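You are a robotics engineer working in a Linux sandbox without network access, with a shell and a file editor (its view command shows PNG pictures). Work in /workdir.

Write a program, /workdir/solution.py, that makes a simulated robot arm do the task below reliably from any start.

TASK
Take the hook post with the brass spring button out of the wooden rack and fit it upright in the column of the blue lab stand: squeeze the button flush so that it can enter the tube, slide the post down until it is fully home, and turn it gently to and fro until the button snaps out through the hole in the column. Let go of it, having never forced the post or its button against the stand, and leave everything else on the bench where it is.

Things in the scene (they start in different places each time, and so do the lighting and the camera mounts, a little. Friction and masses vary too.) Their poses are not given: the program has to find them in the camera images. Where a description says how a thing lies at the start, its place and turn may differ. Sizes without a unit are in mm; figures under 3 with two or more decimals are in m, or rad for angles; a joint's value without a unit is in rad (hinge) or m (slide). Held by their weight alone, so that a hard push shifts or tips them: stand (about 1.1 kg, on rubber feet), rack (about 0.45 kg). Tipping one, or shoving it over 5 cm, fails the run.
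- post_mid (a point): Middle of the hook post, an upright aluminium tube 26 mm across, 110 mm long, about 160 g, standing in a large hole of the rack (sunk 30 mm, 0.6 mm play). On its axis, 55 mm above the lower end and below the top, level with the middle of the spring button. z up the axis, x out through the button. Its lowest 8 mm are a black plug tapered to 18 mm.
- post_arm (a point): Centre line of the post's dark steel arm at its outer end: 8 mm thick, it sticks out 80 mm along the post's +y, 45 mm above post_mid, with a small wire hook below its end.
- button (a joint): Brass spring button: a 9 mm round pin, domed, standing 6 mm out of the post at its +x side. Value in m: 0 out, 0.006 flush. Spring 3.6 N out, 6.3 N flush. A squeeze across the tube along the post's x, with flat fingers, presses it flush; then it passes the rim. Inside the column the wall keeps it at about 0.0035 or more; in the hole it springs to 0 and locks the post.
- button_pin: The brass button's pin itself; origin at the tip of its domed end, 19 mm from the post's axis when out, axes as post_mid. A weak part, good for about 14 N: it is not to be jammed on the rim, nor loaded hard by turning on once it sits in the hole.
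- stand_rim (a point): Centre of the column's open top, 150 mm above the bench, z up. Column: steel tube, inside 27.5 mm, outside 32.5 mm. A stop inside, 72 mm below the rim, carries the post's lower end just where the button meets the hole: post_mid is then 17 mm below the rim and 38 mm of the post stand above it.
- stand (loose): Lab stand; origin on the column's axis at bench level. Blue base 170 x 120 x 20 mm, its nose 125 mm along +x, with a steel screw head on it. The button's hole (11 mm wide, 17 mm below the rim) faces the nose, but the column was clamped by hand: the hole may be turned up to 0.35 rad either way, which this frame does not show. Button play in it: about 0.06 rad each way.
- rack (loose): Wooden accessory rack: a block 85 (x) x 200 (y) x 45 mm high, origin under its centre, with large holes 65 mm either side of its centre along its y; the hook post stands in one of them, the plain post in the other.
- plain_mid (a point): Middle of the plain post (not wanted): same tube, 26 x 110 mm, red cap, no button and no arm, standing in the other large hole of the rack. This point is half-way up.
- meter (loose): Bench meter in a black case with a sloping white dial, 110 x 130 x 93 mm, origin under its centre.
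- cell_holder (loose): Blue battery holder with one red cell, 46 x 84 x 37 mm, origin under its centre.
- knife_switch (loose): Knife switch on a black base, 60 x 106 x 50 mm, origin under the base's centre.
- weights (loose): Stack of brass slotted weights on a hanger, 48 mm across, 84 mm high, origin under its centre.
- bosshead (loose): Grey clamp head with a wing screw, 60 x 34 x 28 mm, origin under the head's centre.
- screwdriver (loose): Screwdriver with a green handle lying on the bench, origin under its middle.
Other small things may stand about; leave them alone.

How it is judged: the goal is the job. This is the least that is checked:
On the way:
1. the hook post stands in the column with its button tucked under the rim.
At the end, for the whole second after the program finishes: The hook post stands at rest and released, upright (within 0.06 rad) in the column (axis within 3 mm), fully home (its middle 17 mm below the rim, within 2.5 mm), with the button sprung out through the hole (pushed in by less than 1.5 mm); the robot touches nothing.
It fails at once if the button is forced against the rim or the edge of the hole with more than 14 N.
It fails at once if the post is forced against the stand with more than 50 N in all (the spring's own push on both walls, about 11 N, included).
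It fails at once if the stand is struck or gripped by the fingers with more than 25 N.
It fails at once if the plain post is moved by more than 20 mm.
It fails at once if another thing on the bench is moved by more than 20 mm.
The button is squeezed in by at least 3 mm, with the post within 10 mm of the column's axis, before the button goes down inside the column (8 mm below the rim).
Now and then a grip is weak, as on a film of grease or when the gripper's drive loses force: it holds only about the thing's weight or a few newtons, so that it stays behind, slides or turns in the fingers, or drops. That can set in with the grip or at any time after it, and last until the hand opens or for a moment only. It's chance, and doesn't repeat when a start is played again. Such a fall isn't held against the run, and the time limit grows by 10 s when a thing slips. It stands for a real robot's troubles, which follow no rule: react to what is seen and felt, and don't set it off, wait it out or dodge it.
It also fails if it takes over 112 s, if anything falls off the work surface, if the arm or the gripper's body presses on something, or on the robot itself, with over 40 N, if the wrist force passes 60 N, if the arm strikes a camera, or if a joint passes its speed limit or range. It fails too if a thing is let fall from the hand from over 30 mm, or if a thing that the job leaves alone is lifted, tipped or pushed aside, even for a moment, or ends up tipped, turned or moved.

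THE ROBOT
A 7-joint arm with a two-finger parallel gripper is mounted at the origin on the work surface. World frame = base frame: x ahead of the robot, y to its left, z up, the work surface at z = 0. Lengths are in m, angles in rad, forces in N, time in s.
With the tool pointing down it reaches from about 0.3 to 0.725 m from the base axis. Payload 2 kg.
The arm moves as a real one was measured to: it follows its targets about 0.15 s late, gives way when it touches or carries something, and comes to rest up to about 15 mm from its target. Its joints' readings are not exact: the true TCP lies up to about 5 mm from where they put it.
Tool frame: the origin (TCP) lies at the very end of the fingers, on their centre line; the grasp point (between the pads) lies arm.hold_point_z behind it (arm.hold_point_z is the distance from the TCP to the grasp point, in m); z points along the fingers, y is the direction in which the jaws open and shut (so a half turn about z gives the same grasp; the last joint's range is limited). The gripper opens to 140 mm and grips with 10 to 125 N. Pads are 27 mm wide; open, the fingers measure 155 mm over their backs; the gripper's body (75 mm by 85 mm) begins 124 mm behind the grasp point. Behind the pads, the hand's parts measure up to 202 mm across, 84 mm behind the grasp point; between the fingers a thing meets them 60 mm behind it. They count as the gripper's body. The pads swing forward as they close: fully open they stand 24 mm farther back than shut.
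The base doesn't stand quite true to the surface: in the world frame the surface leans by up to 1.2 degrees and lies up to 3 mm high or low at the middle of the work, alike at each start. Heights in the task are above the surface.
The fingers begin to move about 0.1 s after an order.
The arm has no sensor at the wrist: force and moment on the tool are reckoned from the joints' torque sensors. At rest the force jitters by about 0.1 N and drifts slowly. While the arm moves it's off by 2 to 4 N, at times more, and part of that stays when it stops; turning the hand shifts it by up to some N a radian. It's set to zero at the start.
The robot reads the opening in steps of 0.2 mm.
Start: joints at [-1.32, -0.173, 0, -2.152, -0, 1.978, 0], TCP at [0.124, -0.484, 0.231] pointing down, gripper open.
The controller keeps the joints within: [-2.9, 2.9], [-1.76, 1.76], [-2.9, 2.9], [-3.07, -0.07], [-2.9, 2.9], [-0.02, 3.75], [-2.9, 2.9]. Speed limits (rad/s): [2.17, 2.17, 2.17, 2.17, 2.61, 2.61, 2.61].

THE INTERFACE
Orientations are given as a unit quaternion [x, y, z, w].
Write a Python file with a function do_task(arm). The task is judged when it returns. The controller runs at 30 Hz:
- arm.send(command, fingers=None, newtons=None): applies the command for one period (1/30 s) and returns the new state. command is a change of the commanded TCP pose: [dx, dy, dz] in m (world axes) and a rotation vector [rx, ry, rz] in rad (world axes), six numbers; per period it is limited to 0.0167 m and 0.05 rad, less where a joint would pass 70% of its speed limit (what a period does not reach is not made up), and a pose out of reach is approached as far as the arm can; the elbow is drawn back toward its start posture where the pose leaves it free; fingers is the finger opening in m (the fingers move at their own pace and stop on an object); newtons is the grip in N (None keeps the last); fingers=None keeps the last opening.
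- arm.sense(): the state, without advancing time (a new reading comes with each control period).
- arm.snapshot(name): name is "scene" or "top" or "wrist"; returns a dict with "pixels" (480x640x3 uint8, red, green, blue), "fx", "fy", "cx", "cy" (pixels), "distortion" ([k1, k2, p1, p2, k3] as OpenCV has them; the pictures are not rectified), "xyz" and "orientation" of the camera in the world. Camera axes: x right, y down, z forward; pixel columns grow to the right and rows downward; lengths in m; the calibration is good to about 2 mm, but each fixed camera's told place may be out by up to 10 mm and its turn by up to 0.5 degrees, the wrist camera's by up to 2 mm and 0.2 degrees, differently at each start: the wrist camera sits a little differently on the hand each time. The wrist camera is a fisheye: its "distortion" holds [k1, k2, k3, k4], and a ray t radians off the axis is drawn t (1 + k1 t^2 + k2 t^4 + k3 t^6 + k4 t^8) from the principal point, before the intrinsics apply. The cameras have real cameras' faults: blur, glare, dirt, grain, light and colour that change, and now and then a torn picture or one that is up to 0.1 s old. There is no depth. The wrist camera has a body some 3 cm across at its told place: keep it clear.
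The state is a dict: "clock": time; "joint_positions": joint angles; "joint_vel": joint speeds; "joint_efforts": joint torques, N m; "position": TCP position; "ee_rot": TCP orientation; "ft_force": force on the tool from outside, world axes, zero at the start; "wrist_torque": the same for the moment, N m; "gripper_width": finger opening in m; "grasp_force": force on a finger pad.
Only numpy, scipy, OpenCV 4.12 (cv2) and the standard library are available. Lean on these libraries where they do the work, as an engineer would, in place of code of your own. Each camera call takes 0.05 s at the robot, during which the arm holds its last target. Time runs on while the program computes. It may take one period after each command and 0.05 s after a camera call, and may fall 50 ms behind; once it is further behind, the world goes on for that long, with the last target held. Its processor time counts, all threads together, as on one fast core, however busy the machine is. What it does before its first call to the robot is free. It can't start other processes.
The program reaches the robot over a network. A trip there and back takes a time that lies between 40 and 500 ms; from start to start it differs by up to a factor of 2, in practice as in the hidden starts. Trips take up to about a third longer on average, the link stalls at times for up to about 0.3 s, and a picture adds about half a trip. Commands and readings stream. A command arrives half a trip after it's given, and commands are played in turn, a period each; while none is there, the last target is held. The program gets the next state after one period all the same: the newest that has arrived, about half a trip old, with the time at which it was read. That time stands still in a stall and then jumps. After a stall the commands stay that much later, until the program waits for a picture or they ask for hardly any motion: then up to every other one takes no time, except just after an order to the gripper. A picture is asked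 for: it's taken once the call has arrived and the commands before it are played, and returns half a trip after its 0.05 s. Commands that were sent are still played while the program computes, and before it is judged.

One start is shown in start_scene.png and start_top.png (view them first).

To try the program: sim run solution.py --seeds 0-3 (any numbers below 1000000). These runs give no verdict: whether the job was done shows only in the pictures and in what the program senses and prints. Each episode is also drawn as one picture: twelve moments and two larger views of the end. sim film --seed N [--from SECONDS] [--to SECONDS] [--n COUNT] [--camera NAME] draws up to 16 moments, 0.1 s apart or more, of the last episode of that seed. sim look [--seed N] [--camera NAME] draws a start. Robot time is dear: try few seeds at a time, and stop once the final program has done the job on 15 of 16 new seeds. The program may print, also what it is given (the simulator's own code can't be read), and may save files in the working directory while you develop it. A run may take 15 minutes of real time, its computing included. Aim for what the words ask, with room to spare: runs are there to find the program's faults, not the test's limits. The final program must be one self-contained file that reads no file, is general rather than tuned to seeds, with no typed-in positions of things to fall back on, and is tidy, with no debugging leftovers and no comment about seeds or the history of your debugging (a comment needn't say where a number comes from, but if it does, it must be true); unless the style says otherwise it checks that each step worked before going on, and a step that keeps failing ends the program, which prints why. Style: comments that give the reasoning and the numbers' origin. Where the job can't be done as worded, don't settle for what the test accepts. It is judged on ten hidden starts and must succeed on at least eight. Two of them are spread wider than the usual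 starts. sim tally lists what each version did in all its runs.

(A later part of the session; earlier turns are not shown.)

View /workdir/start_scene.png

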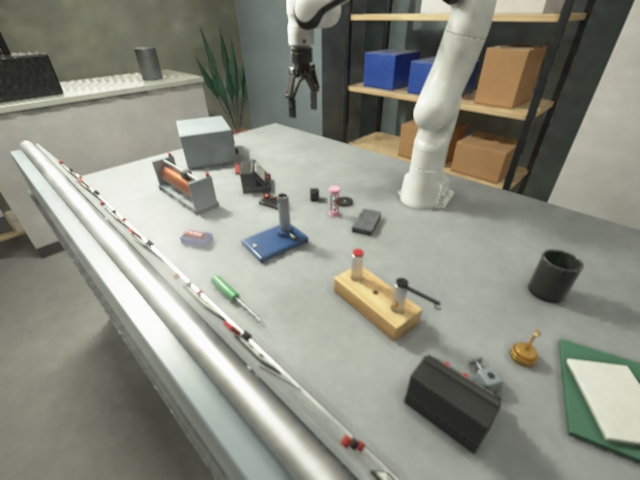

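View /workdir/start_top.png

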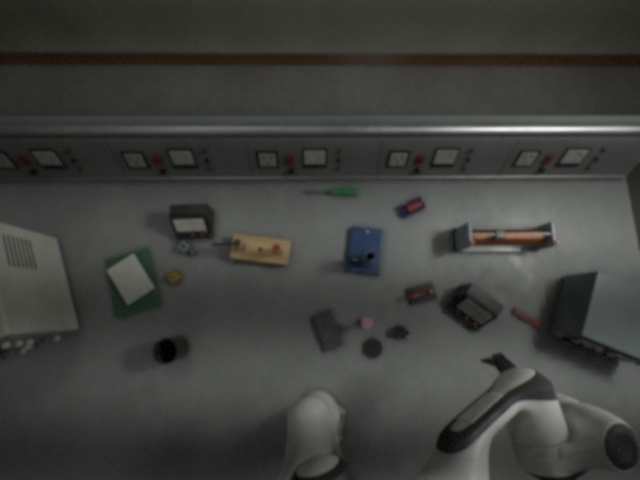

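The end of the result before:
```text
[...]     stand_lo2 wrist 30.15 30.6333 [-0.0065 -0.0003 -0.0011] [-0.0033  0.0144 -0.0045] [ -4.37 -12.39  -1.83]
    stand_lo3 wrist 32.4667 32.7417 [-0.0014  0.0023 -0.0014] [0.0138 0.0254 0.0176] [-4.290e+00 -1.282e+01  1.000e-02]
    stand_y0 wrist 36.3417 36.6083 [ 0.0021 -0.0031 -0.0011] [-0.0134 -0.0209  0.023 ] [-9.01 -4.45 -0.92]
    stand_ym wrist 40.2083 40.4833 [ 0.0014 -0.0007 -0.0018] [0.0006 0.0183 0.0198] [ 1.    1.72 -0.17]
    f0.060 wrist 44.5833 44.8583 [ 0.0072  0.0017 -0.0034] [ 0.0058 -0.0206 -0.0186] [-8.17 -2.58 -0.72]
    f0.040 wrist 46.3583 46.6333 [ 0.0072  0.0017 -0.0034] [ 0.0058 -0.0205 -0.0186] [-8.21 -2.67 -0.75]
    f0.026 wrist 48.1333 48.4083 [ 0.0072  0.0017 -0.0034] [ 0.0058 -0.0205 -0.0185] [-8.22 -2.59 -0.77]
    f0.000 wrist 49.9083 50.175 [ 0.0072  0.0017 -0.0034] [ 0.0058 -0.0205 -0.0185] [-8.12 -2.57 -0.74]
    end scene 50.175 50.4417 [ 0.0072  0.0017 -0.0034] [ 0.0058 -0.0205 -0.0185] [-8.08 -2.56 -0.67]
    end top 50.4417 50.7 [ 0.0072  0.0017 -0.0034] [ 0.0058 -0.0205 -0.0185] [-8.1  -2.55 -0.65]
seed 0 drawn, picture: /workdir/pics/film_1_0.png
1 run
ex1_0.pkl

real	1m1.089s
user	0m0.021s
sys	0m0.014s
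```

```bash
cd /workdir; cat > dev/mont.py <<'EOF'
import cv2,numpy as np,pickle,sys
def mont(ims,cols,name):
    ims=list(ims)
    while len(ims)%cols: ims.append(np.zeros_like(ims[0]))
    cv2.imwrite(name,np.vstack([np.hstack(ims[i:i+cols]) for i in range(0,len(ims),cols)]))
def lab(im,t):
    im=np.ascontiguousarray(im[...,::-1]); cv2.putText(im,t,(5,15),0,0.5,(0,255,255),1); return im
EOF
python3 -c "
import sys; sys.path.insert(0,'dev')
from mont import *
from scipy.spatial.transform import Rotation as R
log,sn=pickle.load(open('data/ex1_0.pkl','rb'))
w=[s for s in sn if s[1]=='wrist']
mont([lab(s[2]['pixels'],s[0]) for s in w[1:7]],3,'m1.png')
mont([lab(s[2]['pixels'],s[0]) for s in w[7:13]],3,'m2.png')
mont([lab(s[2]['pixels'],s[0]) for s in w[13:]],2,'m3.png')
for s in w:
    r=R.from_quat(s[3]['ee_rot']); print(s[0],np.round(r.inv().apply(s[2]['xyz']-s[3]['position']),4),np.round((r.inv()*R.from_quat(s[2]['orientation'])).as_rotvec(),4),np.round(s[3]['joint_positions'],2),s[3]['gripper_width'])
print(np.round((r.inv()*R.from_quat(s[2]['orientation'])).as_matrix(),3))
"
```

View /workdir/m1.png

View /workdir/m2.png

View /workdir/m3.png

```text
start [-0.076   0.0185 -0.2222] [-0.1806  0.181  -1.5626] [-1.32 -0.17 -0.   -2.15  0.    1.98 -0.  ] 0.13999999999999999
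rack_hi [-0.0761  0.0185 -0.2222] [-0.1807  0.1812 -1.5625] [ 0.17  0.02  0.22 -1.89  0.01  1.93 -1.17] 0.13999999999999999
rack_lo [-0.076   0.0185 -0.2222] [-0.1809  0.1816 -1.5626] [ 0.25  0.11  0.13 -2.01 -0.    2.09 -1.17] 0.13999999999999999
rack_lo2 [-0.076   0.0185 -0.2222] [-0.1806  0.181  -1.5626] [ 0.22  0.05  0.04 -2.08 -0.    2.1  -1.3 ] 0.13999999999999999
rack_lo3 [-0.076   0.0185 -0.2222] [-0.1808  0.1816 -1.5626] [ 0.4   0.17  0.09 -1.93 -0.    2.11 -1.09] 0.13999999999999999
rack_y0 [-0.076   0.0185 -0.2223] [-0.1812  0.1807 -1.5629] [ 0.42  0.21 -0.07 -1.87  0.    2.11  0.33] 0.13999999999999999
rack_ym [-0.0758  0.0184 -0.2222] [-0.1806  0.181  -1.5625] [ 0.45  0.12 -0.06 -2.    0.    2.1   1.93] 0.13999999999999999
stand_hi [-0.076   0.0184 -0.2223] [-0.18    0.1805 -1.5625] [-0.04  0.07 -0.14 -1.77  0.    1.86 -1.74] 0.13999999999999999
stand_lo [-0.076   0.0185 -0.2223] [-0.1802  0.1807 -1.5625] [-0.1   0.15 -0.08 -1.9   0.    2.02 -1.74] 0.13999999999999999
stand_lo2 [-0.0761  0.0184 -0.2223] [-0.1803  0.1808 -1.5625] [-0.21  0.17 -0.09 -1.86  0.01  2.02 -1.87] 0.13999999999999999
stand_lo3 [-0.0759  0.0185 -0.2222] [-0.1806  0.181  -1.5628] [-0.1   0.13  0.04 -1.92  0.01  2.02 -1.65] 0.13999999999999999
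stand_y0 [-0.076   0.0186 -0.2223] [-0.1809  0.1806 -1.5628] [-0.1   0.27 -0.08 -1.74  0.01  2.03 -0.2 ] 0.13999999999999999
stand_ym [-0.076   0.0185 -0.2222] [-0.181   0.1813 -1.5627] [-0.09  0.15 -0.09 -1.89  0.01  2.03  1.37] 0.13999999999999999
f0.060 [-0.076   0.0185 -0.2222] [-0.1806  0.181  -1.5626] [-0.17  0.09 -0.01 -1.76  0.01  1.87 -0.16] 0.060025
f0.040 [-0.076   0.0185 -0.2222] [-0.1806  0.181  -1.5626] [-0.17  0.09 -0.01 -1.76  0.01  1.87 -0.16] 0.040075
f0.026 [-0.076   0.0185 -0.2222] [-0.1806  0.181  -1.5626] [-0.17  0.09 -0.01 -1.76  0.01  1.87 -0.16] 0.026075
f0.000 [-0.076   0.0185 -0.2222] [-0.1806  0.181  -1.5626] [-0.17  0.09 -0.01 -1.76  0.01  1.87 -0.16] 0.0
[[ 0.001  0.974  0.228]
 [-1.     0.001 -0.   ]
 [-0.    -0.228  0.974]]
```

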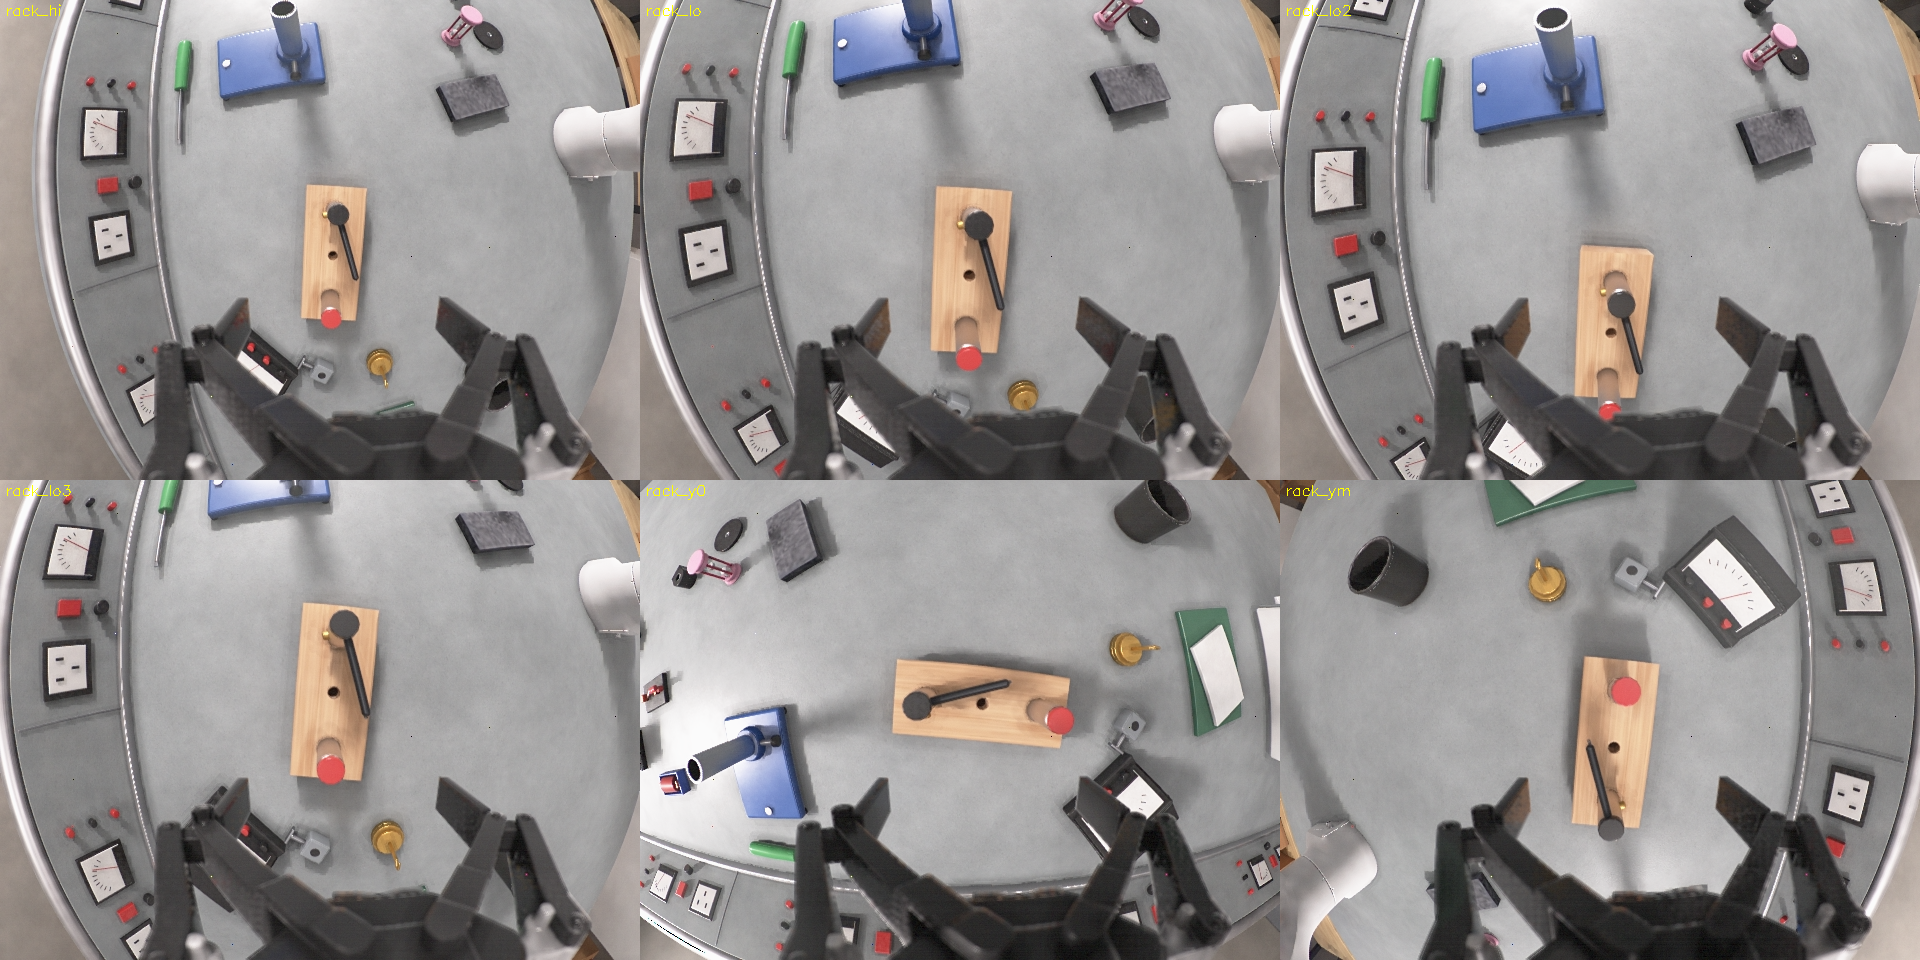

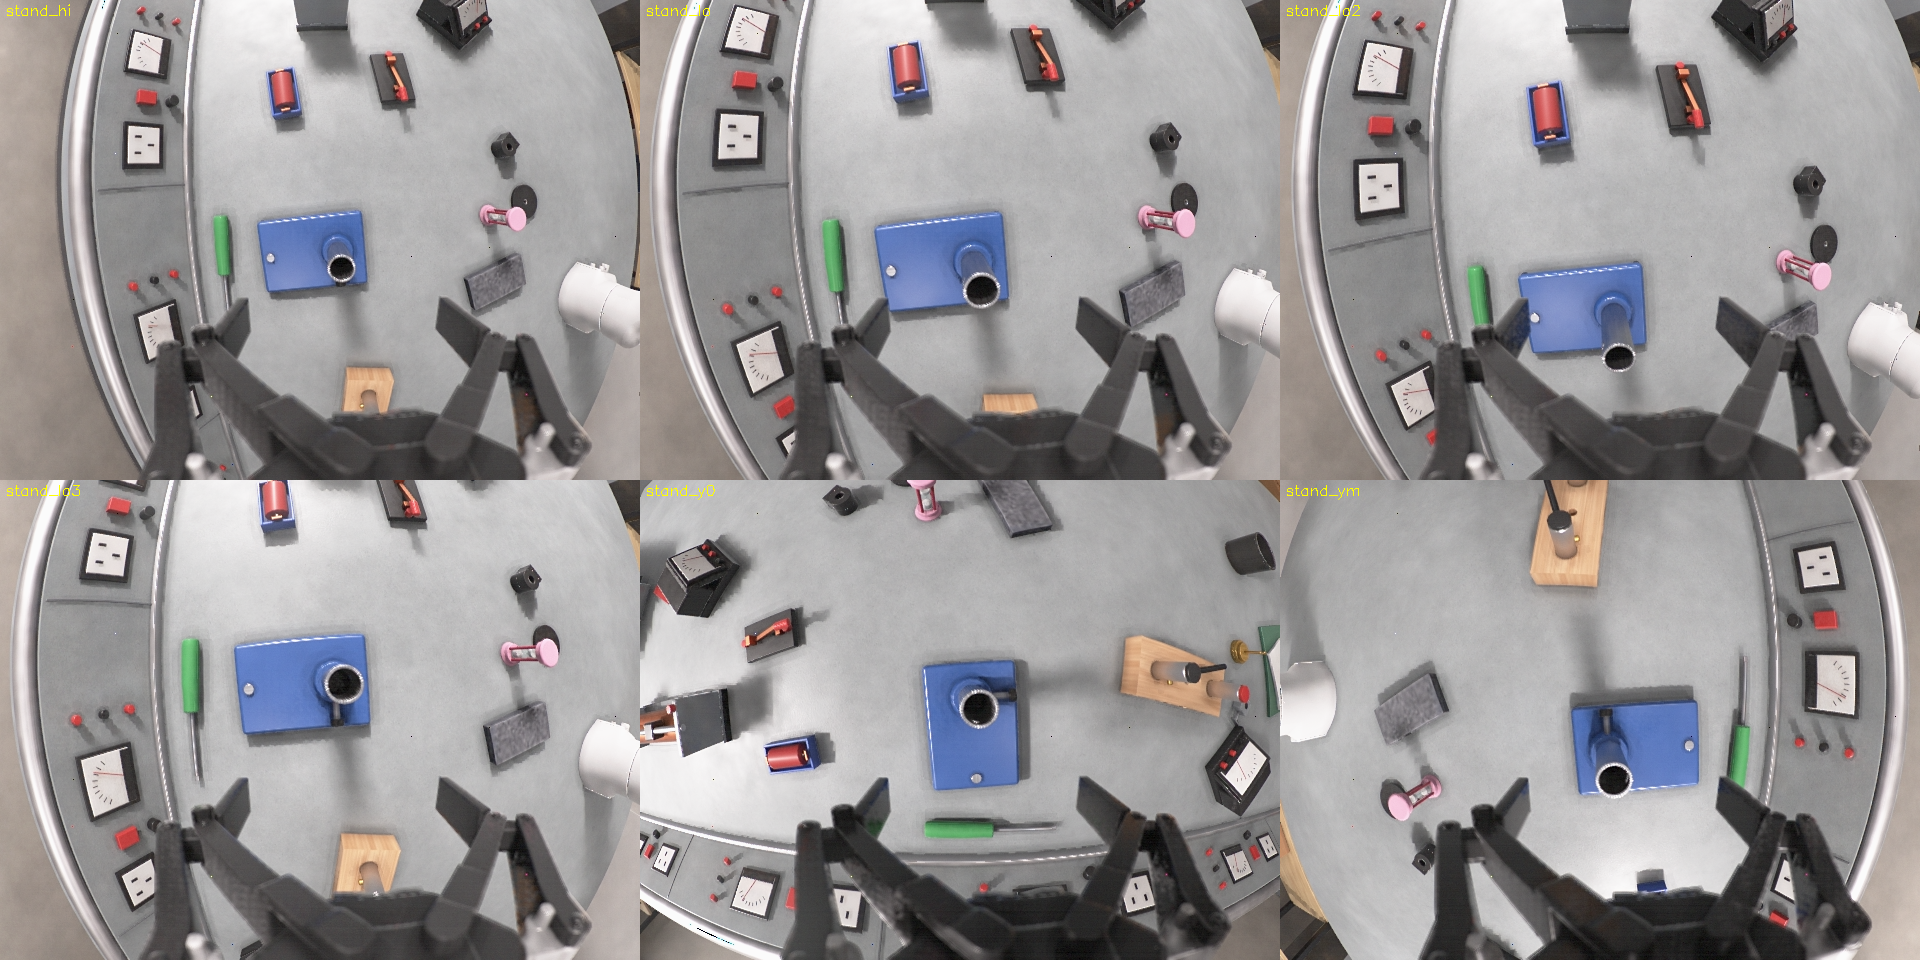

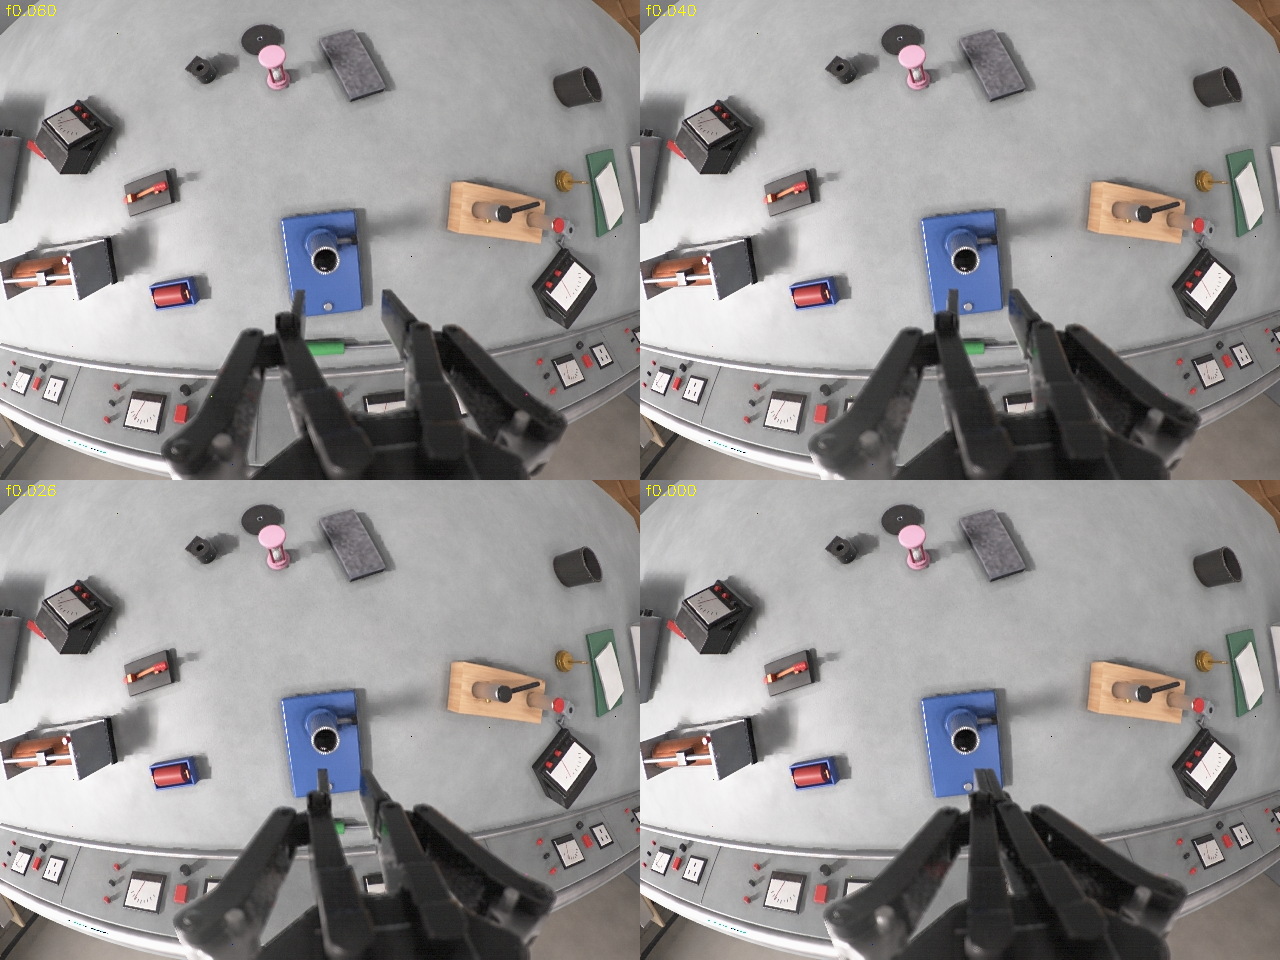

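```bash
cd /workdir; cat >> dev/mont.py <<'EOF'
def plot(t,panels,name,W=1600,H=200):
    t=np.array(t); out=[]
    cols=[(0,0,220),(0,150,0),(220,0,0),(0,0,0),(200,0,200),(0,160,200),(150,150,0)]
    for title,Y in panels:
        Y=np.array(Y,float).reshape(len(t),-1); im=np.full((H,W,3),255,'u1'); lo,hi=np.nanmin(Y),np.nanmax(Y); hi+=1e-9
        X=lambda v:(60+(v-t[0])/(t[-1]-t[0])*(W-70))
        for v in np.linspace(lo,hi,5):
            y=int(H-15-(v-lo)/(hi-lo)*(H-30)); cv2.line(im,(60,y),(W,y),(225,225,225)); cv2.putText(im,'%.2f'%v,(0,y+4),0,0.4,(0,0,0))
        st=max(1,int((t[-1]-t[0])/25))
        for v in range(int(t[0])+1,int(t[-1])+1,st):
            x=int(X(v)); cv2.line(im,(x,0),(x,H),(230,230,230)); cv2.putText(im,str(v),(x,H-2),0,0.4,(0,0,0))
        for k in range(Y.shape[1]):
            cv2.polylines(im,[np.stack([X(t),H-15-(Y[:,k]-lo)/(hi-lo)*(H-30)],1).astype('i4')],False,cols[k%7],1,cv2.LINE_AA)
        cv2.putText(im,title,(70,14),0,0.5,(0,0,0)); out.append(im)
    cv2.imwrite(name,np.vstack(out))
EOF
python3 -c "
import sys; sys.path.insert(0,'dev')
from mont import *
from scipy.spatial.transform import Rotation as R
log,sn=pickle.load(open('data/ex1_0.pkl','rb'))
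for nm,l in (('m1.png',[x for x in log if x[0]['clock']>50]),('m2.png',[x for x in log if x[0]['clock']<50])):
  t=[x[0]['clock'] for x in l]; p=np.array([x[0]['position'] for x in l]); tp=np.array([x[1] for x in l])
  er=(R.from_quat([x[0]['ee_rot'] for x in l])*R.from_quat([x[2] for x in l]).inv()).as_rotvec()
  plot(t,[('pos',np.c_[p-tp[0],tp-tp[0]]*1e3),('err',np.clip((p-tp)*1e3,-15,15)),('rot',np.clip(er,-.06,.06)),('F',[x[0]['ft_force'] for x in l]),('M',[x[0]['wrist_torque'] for x in l]),('w',[x[0]['gripper_width'] for x in l])],nm)
"
```

View /workdir/m1.png

View /workdir/m2.png

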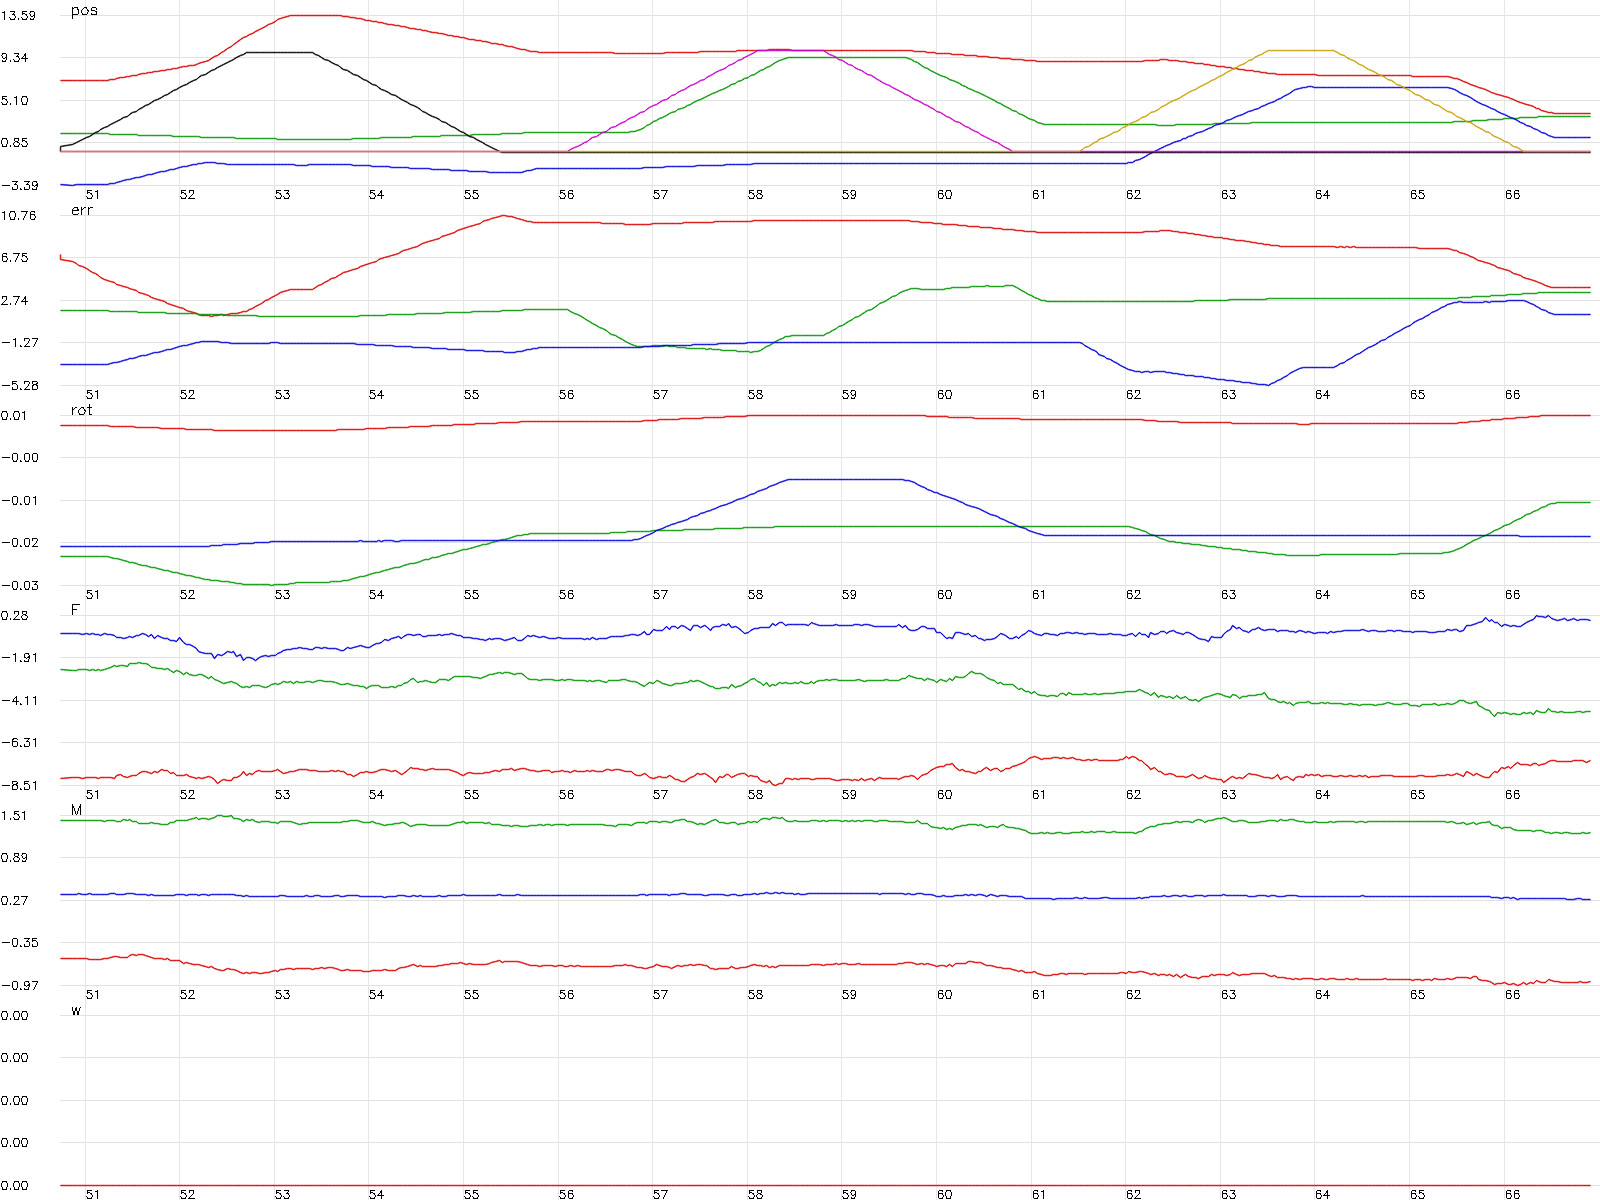

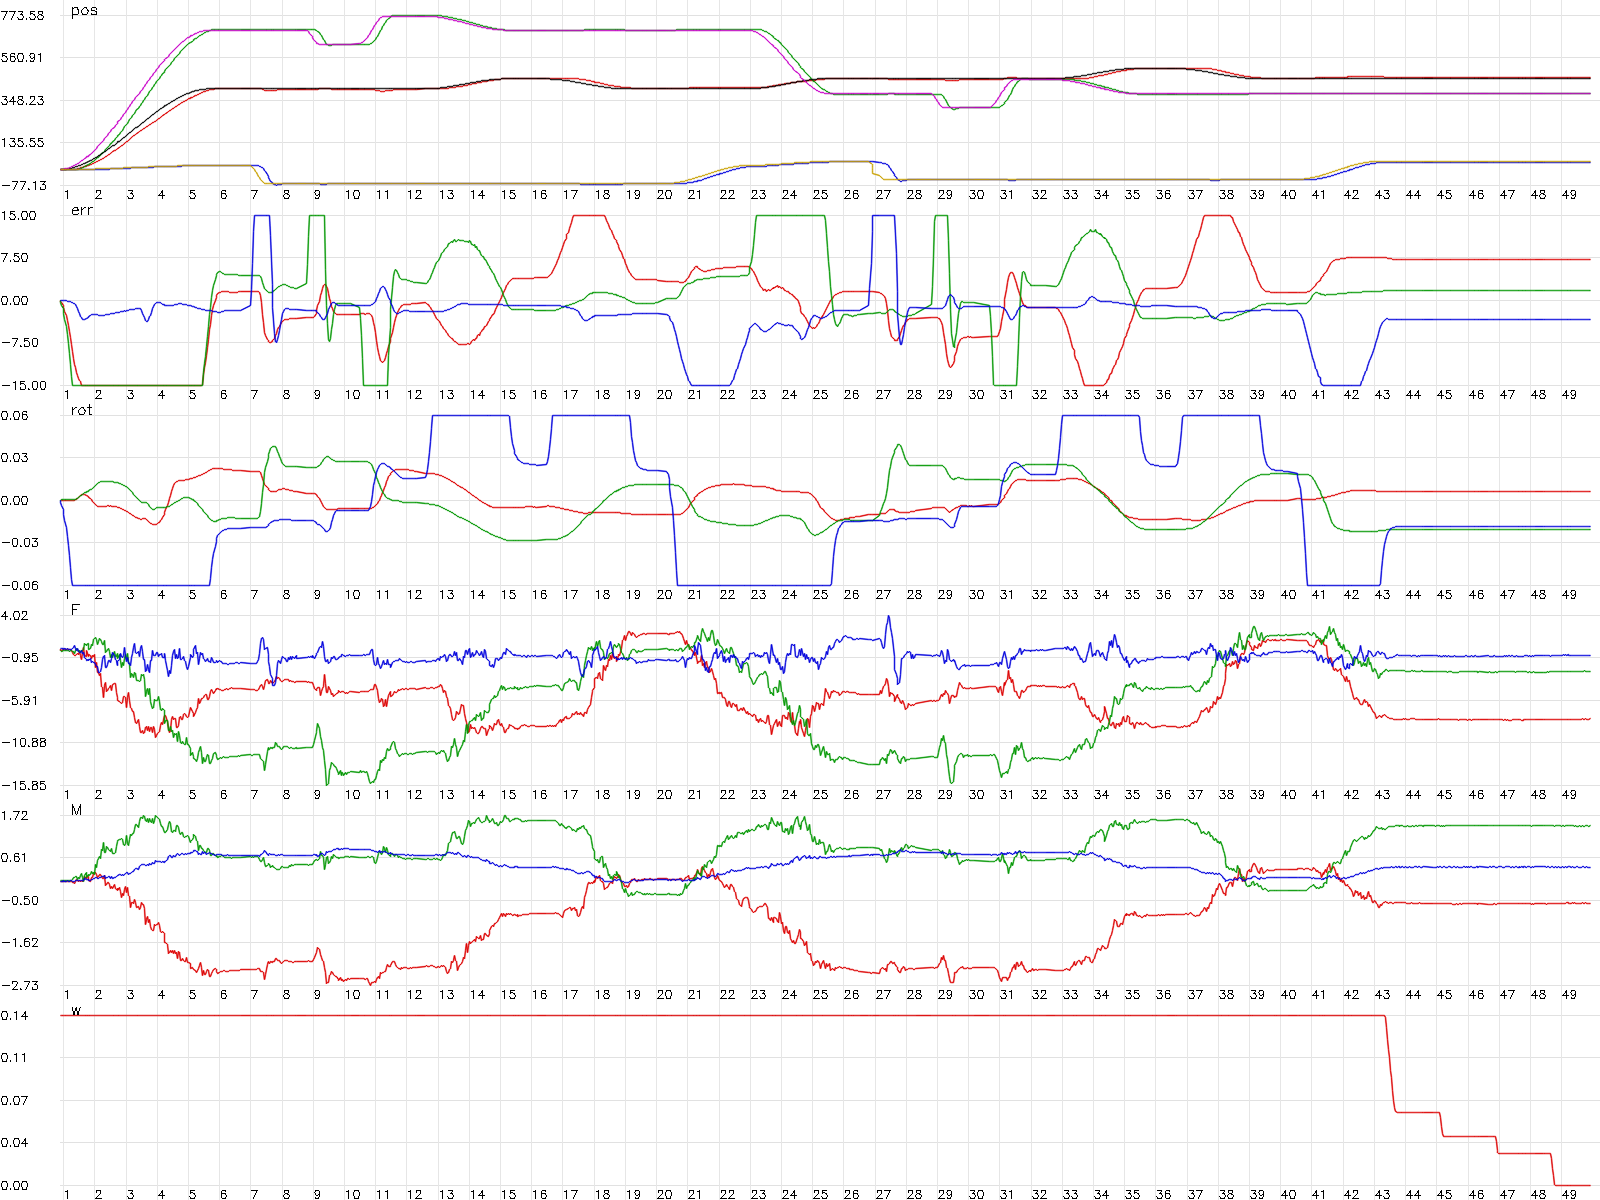

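```bash
cd /workdir; cat > dev/kin.py <<'EOF'
import numpy as np
from scipy.spatial.transform import Rotation as R
DH=[(0,.333,0),(0,0,-np.pi/2),(0,.316,np.pi/2),(.0825,0,np.pi/2),(-.0825,.384,-np.pi/2),(0,0,np.pi/2),(.088,0,np.pi/2)]
def fk(q,L):
    T=np.eye(4);Z=[];O=[]
    for (a,d,al),t in zip(DH,q):
        ca,sa,ct,st=np.cos(al),np.sin(al),np.cos(t),np.sin(t)
        T=T@np.array([[ct,-st,0,a],[st*ca,ct*ca,-sa,-d*sa],[st*sa,ct*sa,ca,d*ca],[0,0,0,1]])
        Z.append(T[:3,2]);O.append(T[:3,3])
    p=T[:3,3]+L*T[:3,2];Z=np.array(Z);O=np.array(O)
    return p,T[:3,:3],np.vstack([np.cross(Z,p-O).T,Z.T])
EOF
cat > dev/id1.py <<'EOF'
import sys; sys.path.insert(0,'dev')
from mont import *
from kin import *
log,sn=pickle.load(open('data/ex1_0.pkl','rb'))
for i in (0,300,800,1500):
    s=log[i][0]; p,M,J=fk(s['joint_positions'],0); print(M.T@(s['position']-p),(R.from_matrix(M).inv()*R.from_quat(s['ee_rot'])).as_rotvec())
L=(M.T@(s['position']-p))[2]
t=np.array([x[0]['clock'] for x in log]); q=np.array([x[0]['joint_positions'] for x in log])
q0=np.array([-1.32, -0.173, 0, -2.152, -0, 1.978, 0])
best=None
for k in (0.005,0.01,0.02,0.03,0.05,0.1,0.2):
  qc=q[0].copy(); Q=[]
  for s,tp,tq in log:
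    for it in range(2):
        p,M,J=fk(qc,L); e=np.r_[tp-p,(R.from_quat(tq)*R.from_matrix(M).inv()).as_rotvec()]
        Ji=np.linalg.pinv(J); qc=qc+Ji@e+(k*(np.eye(7)-Ji@J)@(q0-qc) if it==0 else 0)
    Q.append(qc)
  Q=np.array(Q); e=Q[:-7]-q[7:]; c=np.abs(e).mean(); print(k,c)
  if best is None or c<best[0]: best=(c,e,Q)
e=best[1]
plot(t[7:],[('e%d'%(j+1),np.c_[np.clip(e[:,j],-.08,.08),0.02*np.clip(np.gradient(q[7:,j])*30/0.01,-1,1)]) for j in range(7)],'m1.png',W=1900,H=170)
EOF
python3 dev/id1.py
```

View /workdir/m1.png

```text
[ 1.79184348e-17 -7.83393602e-16  3.50866000e-01] [ 1.78112733e-15 -4.66206934e-17 -2.24835578e-16]
[ 5.21985915e-16 -5.14823056e-16  3.50866000e-01] [8.84708973e-16 1.47971913e-15 1.20834332e-16]
[6.07535671e-16 2.58277634e-16 3.50866000e-01] [-6.83481050e-16  1.62283381e-15 -1.04083409e-17]
[ 1.7592147e-16 -6.0585759e-16  3.5086600e-01] [1.73038667e-15 4.15296866e-16 4.70611505e-17]
0.005 0.1837382440134842
0.01 0.19388251979608656
0.02 0.1992695453970091
0.03 0.2010790378815772
0.05 0.20252146604125604
0.1 0.20360803942932285
0.2 0.20416449449439703
```

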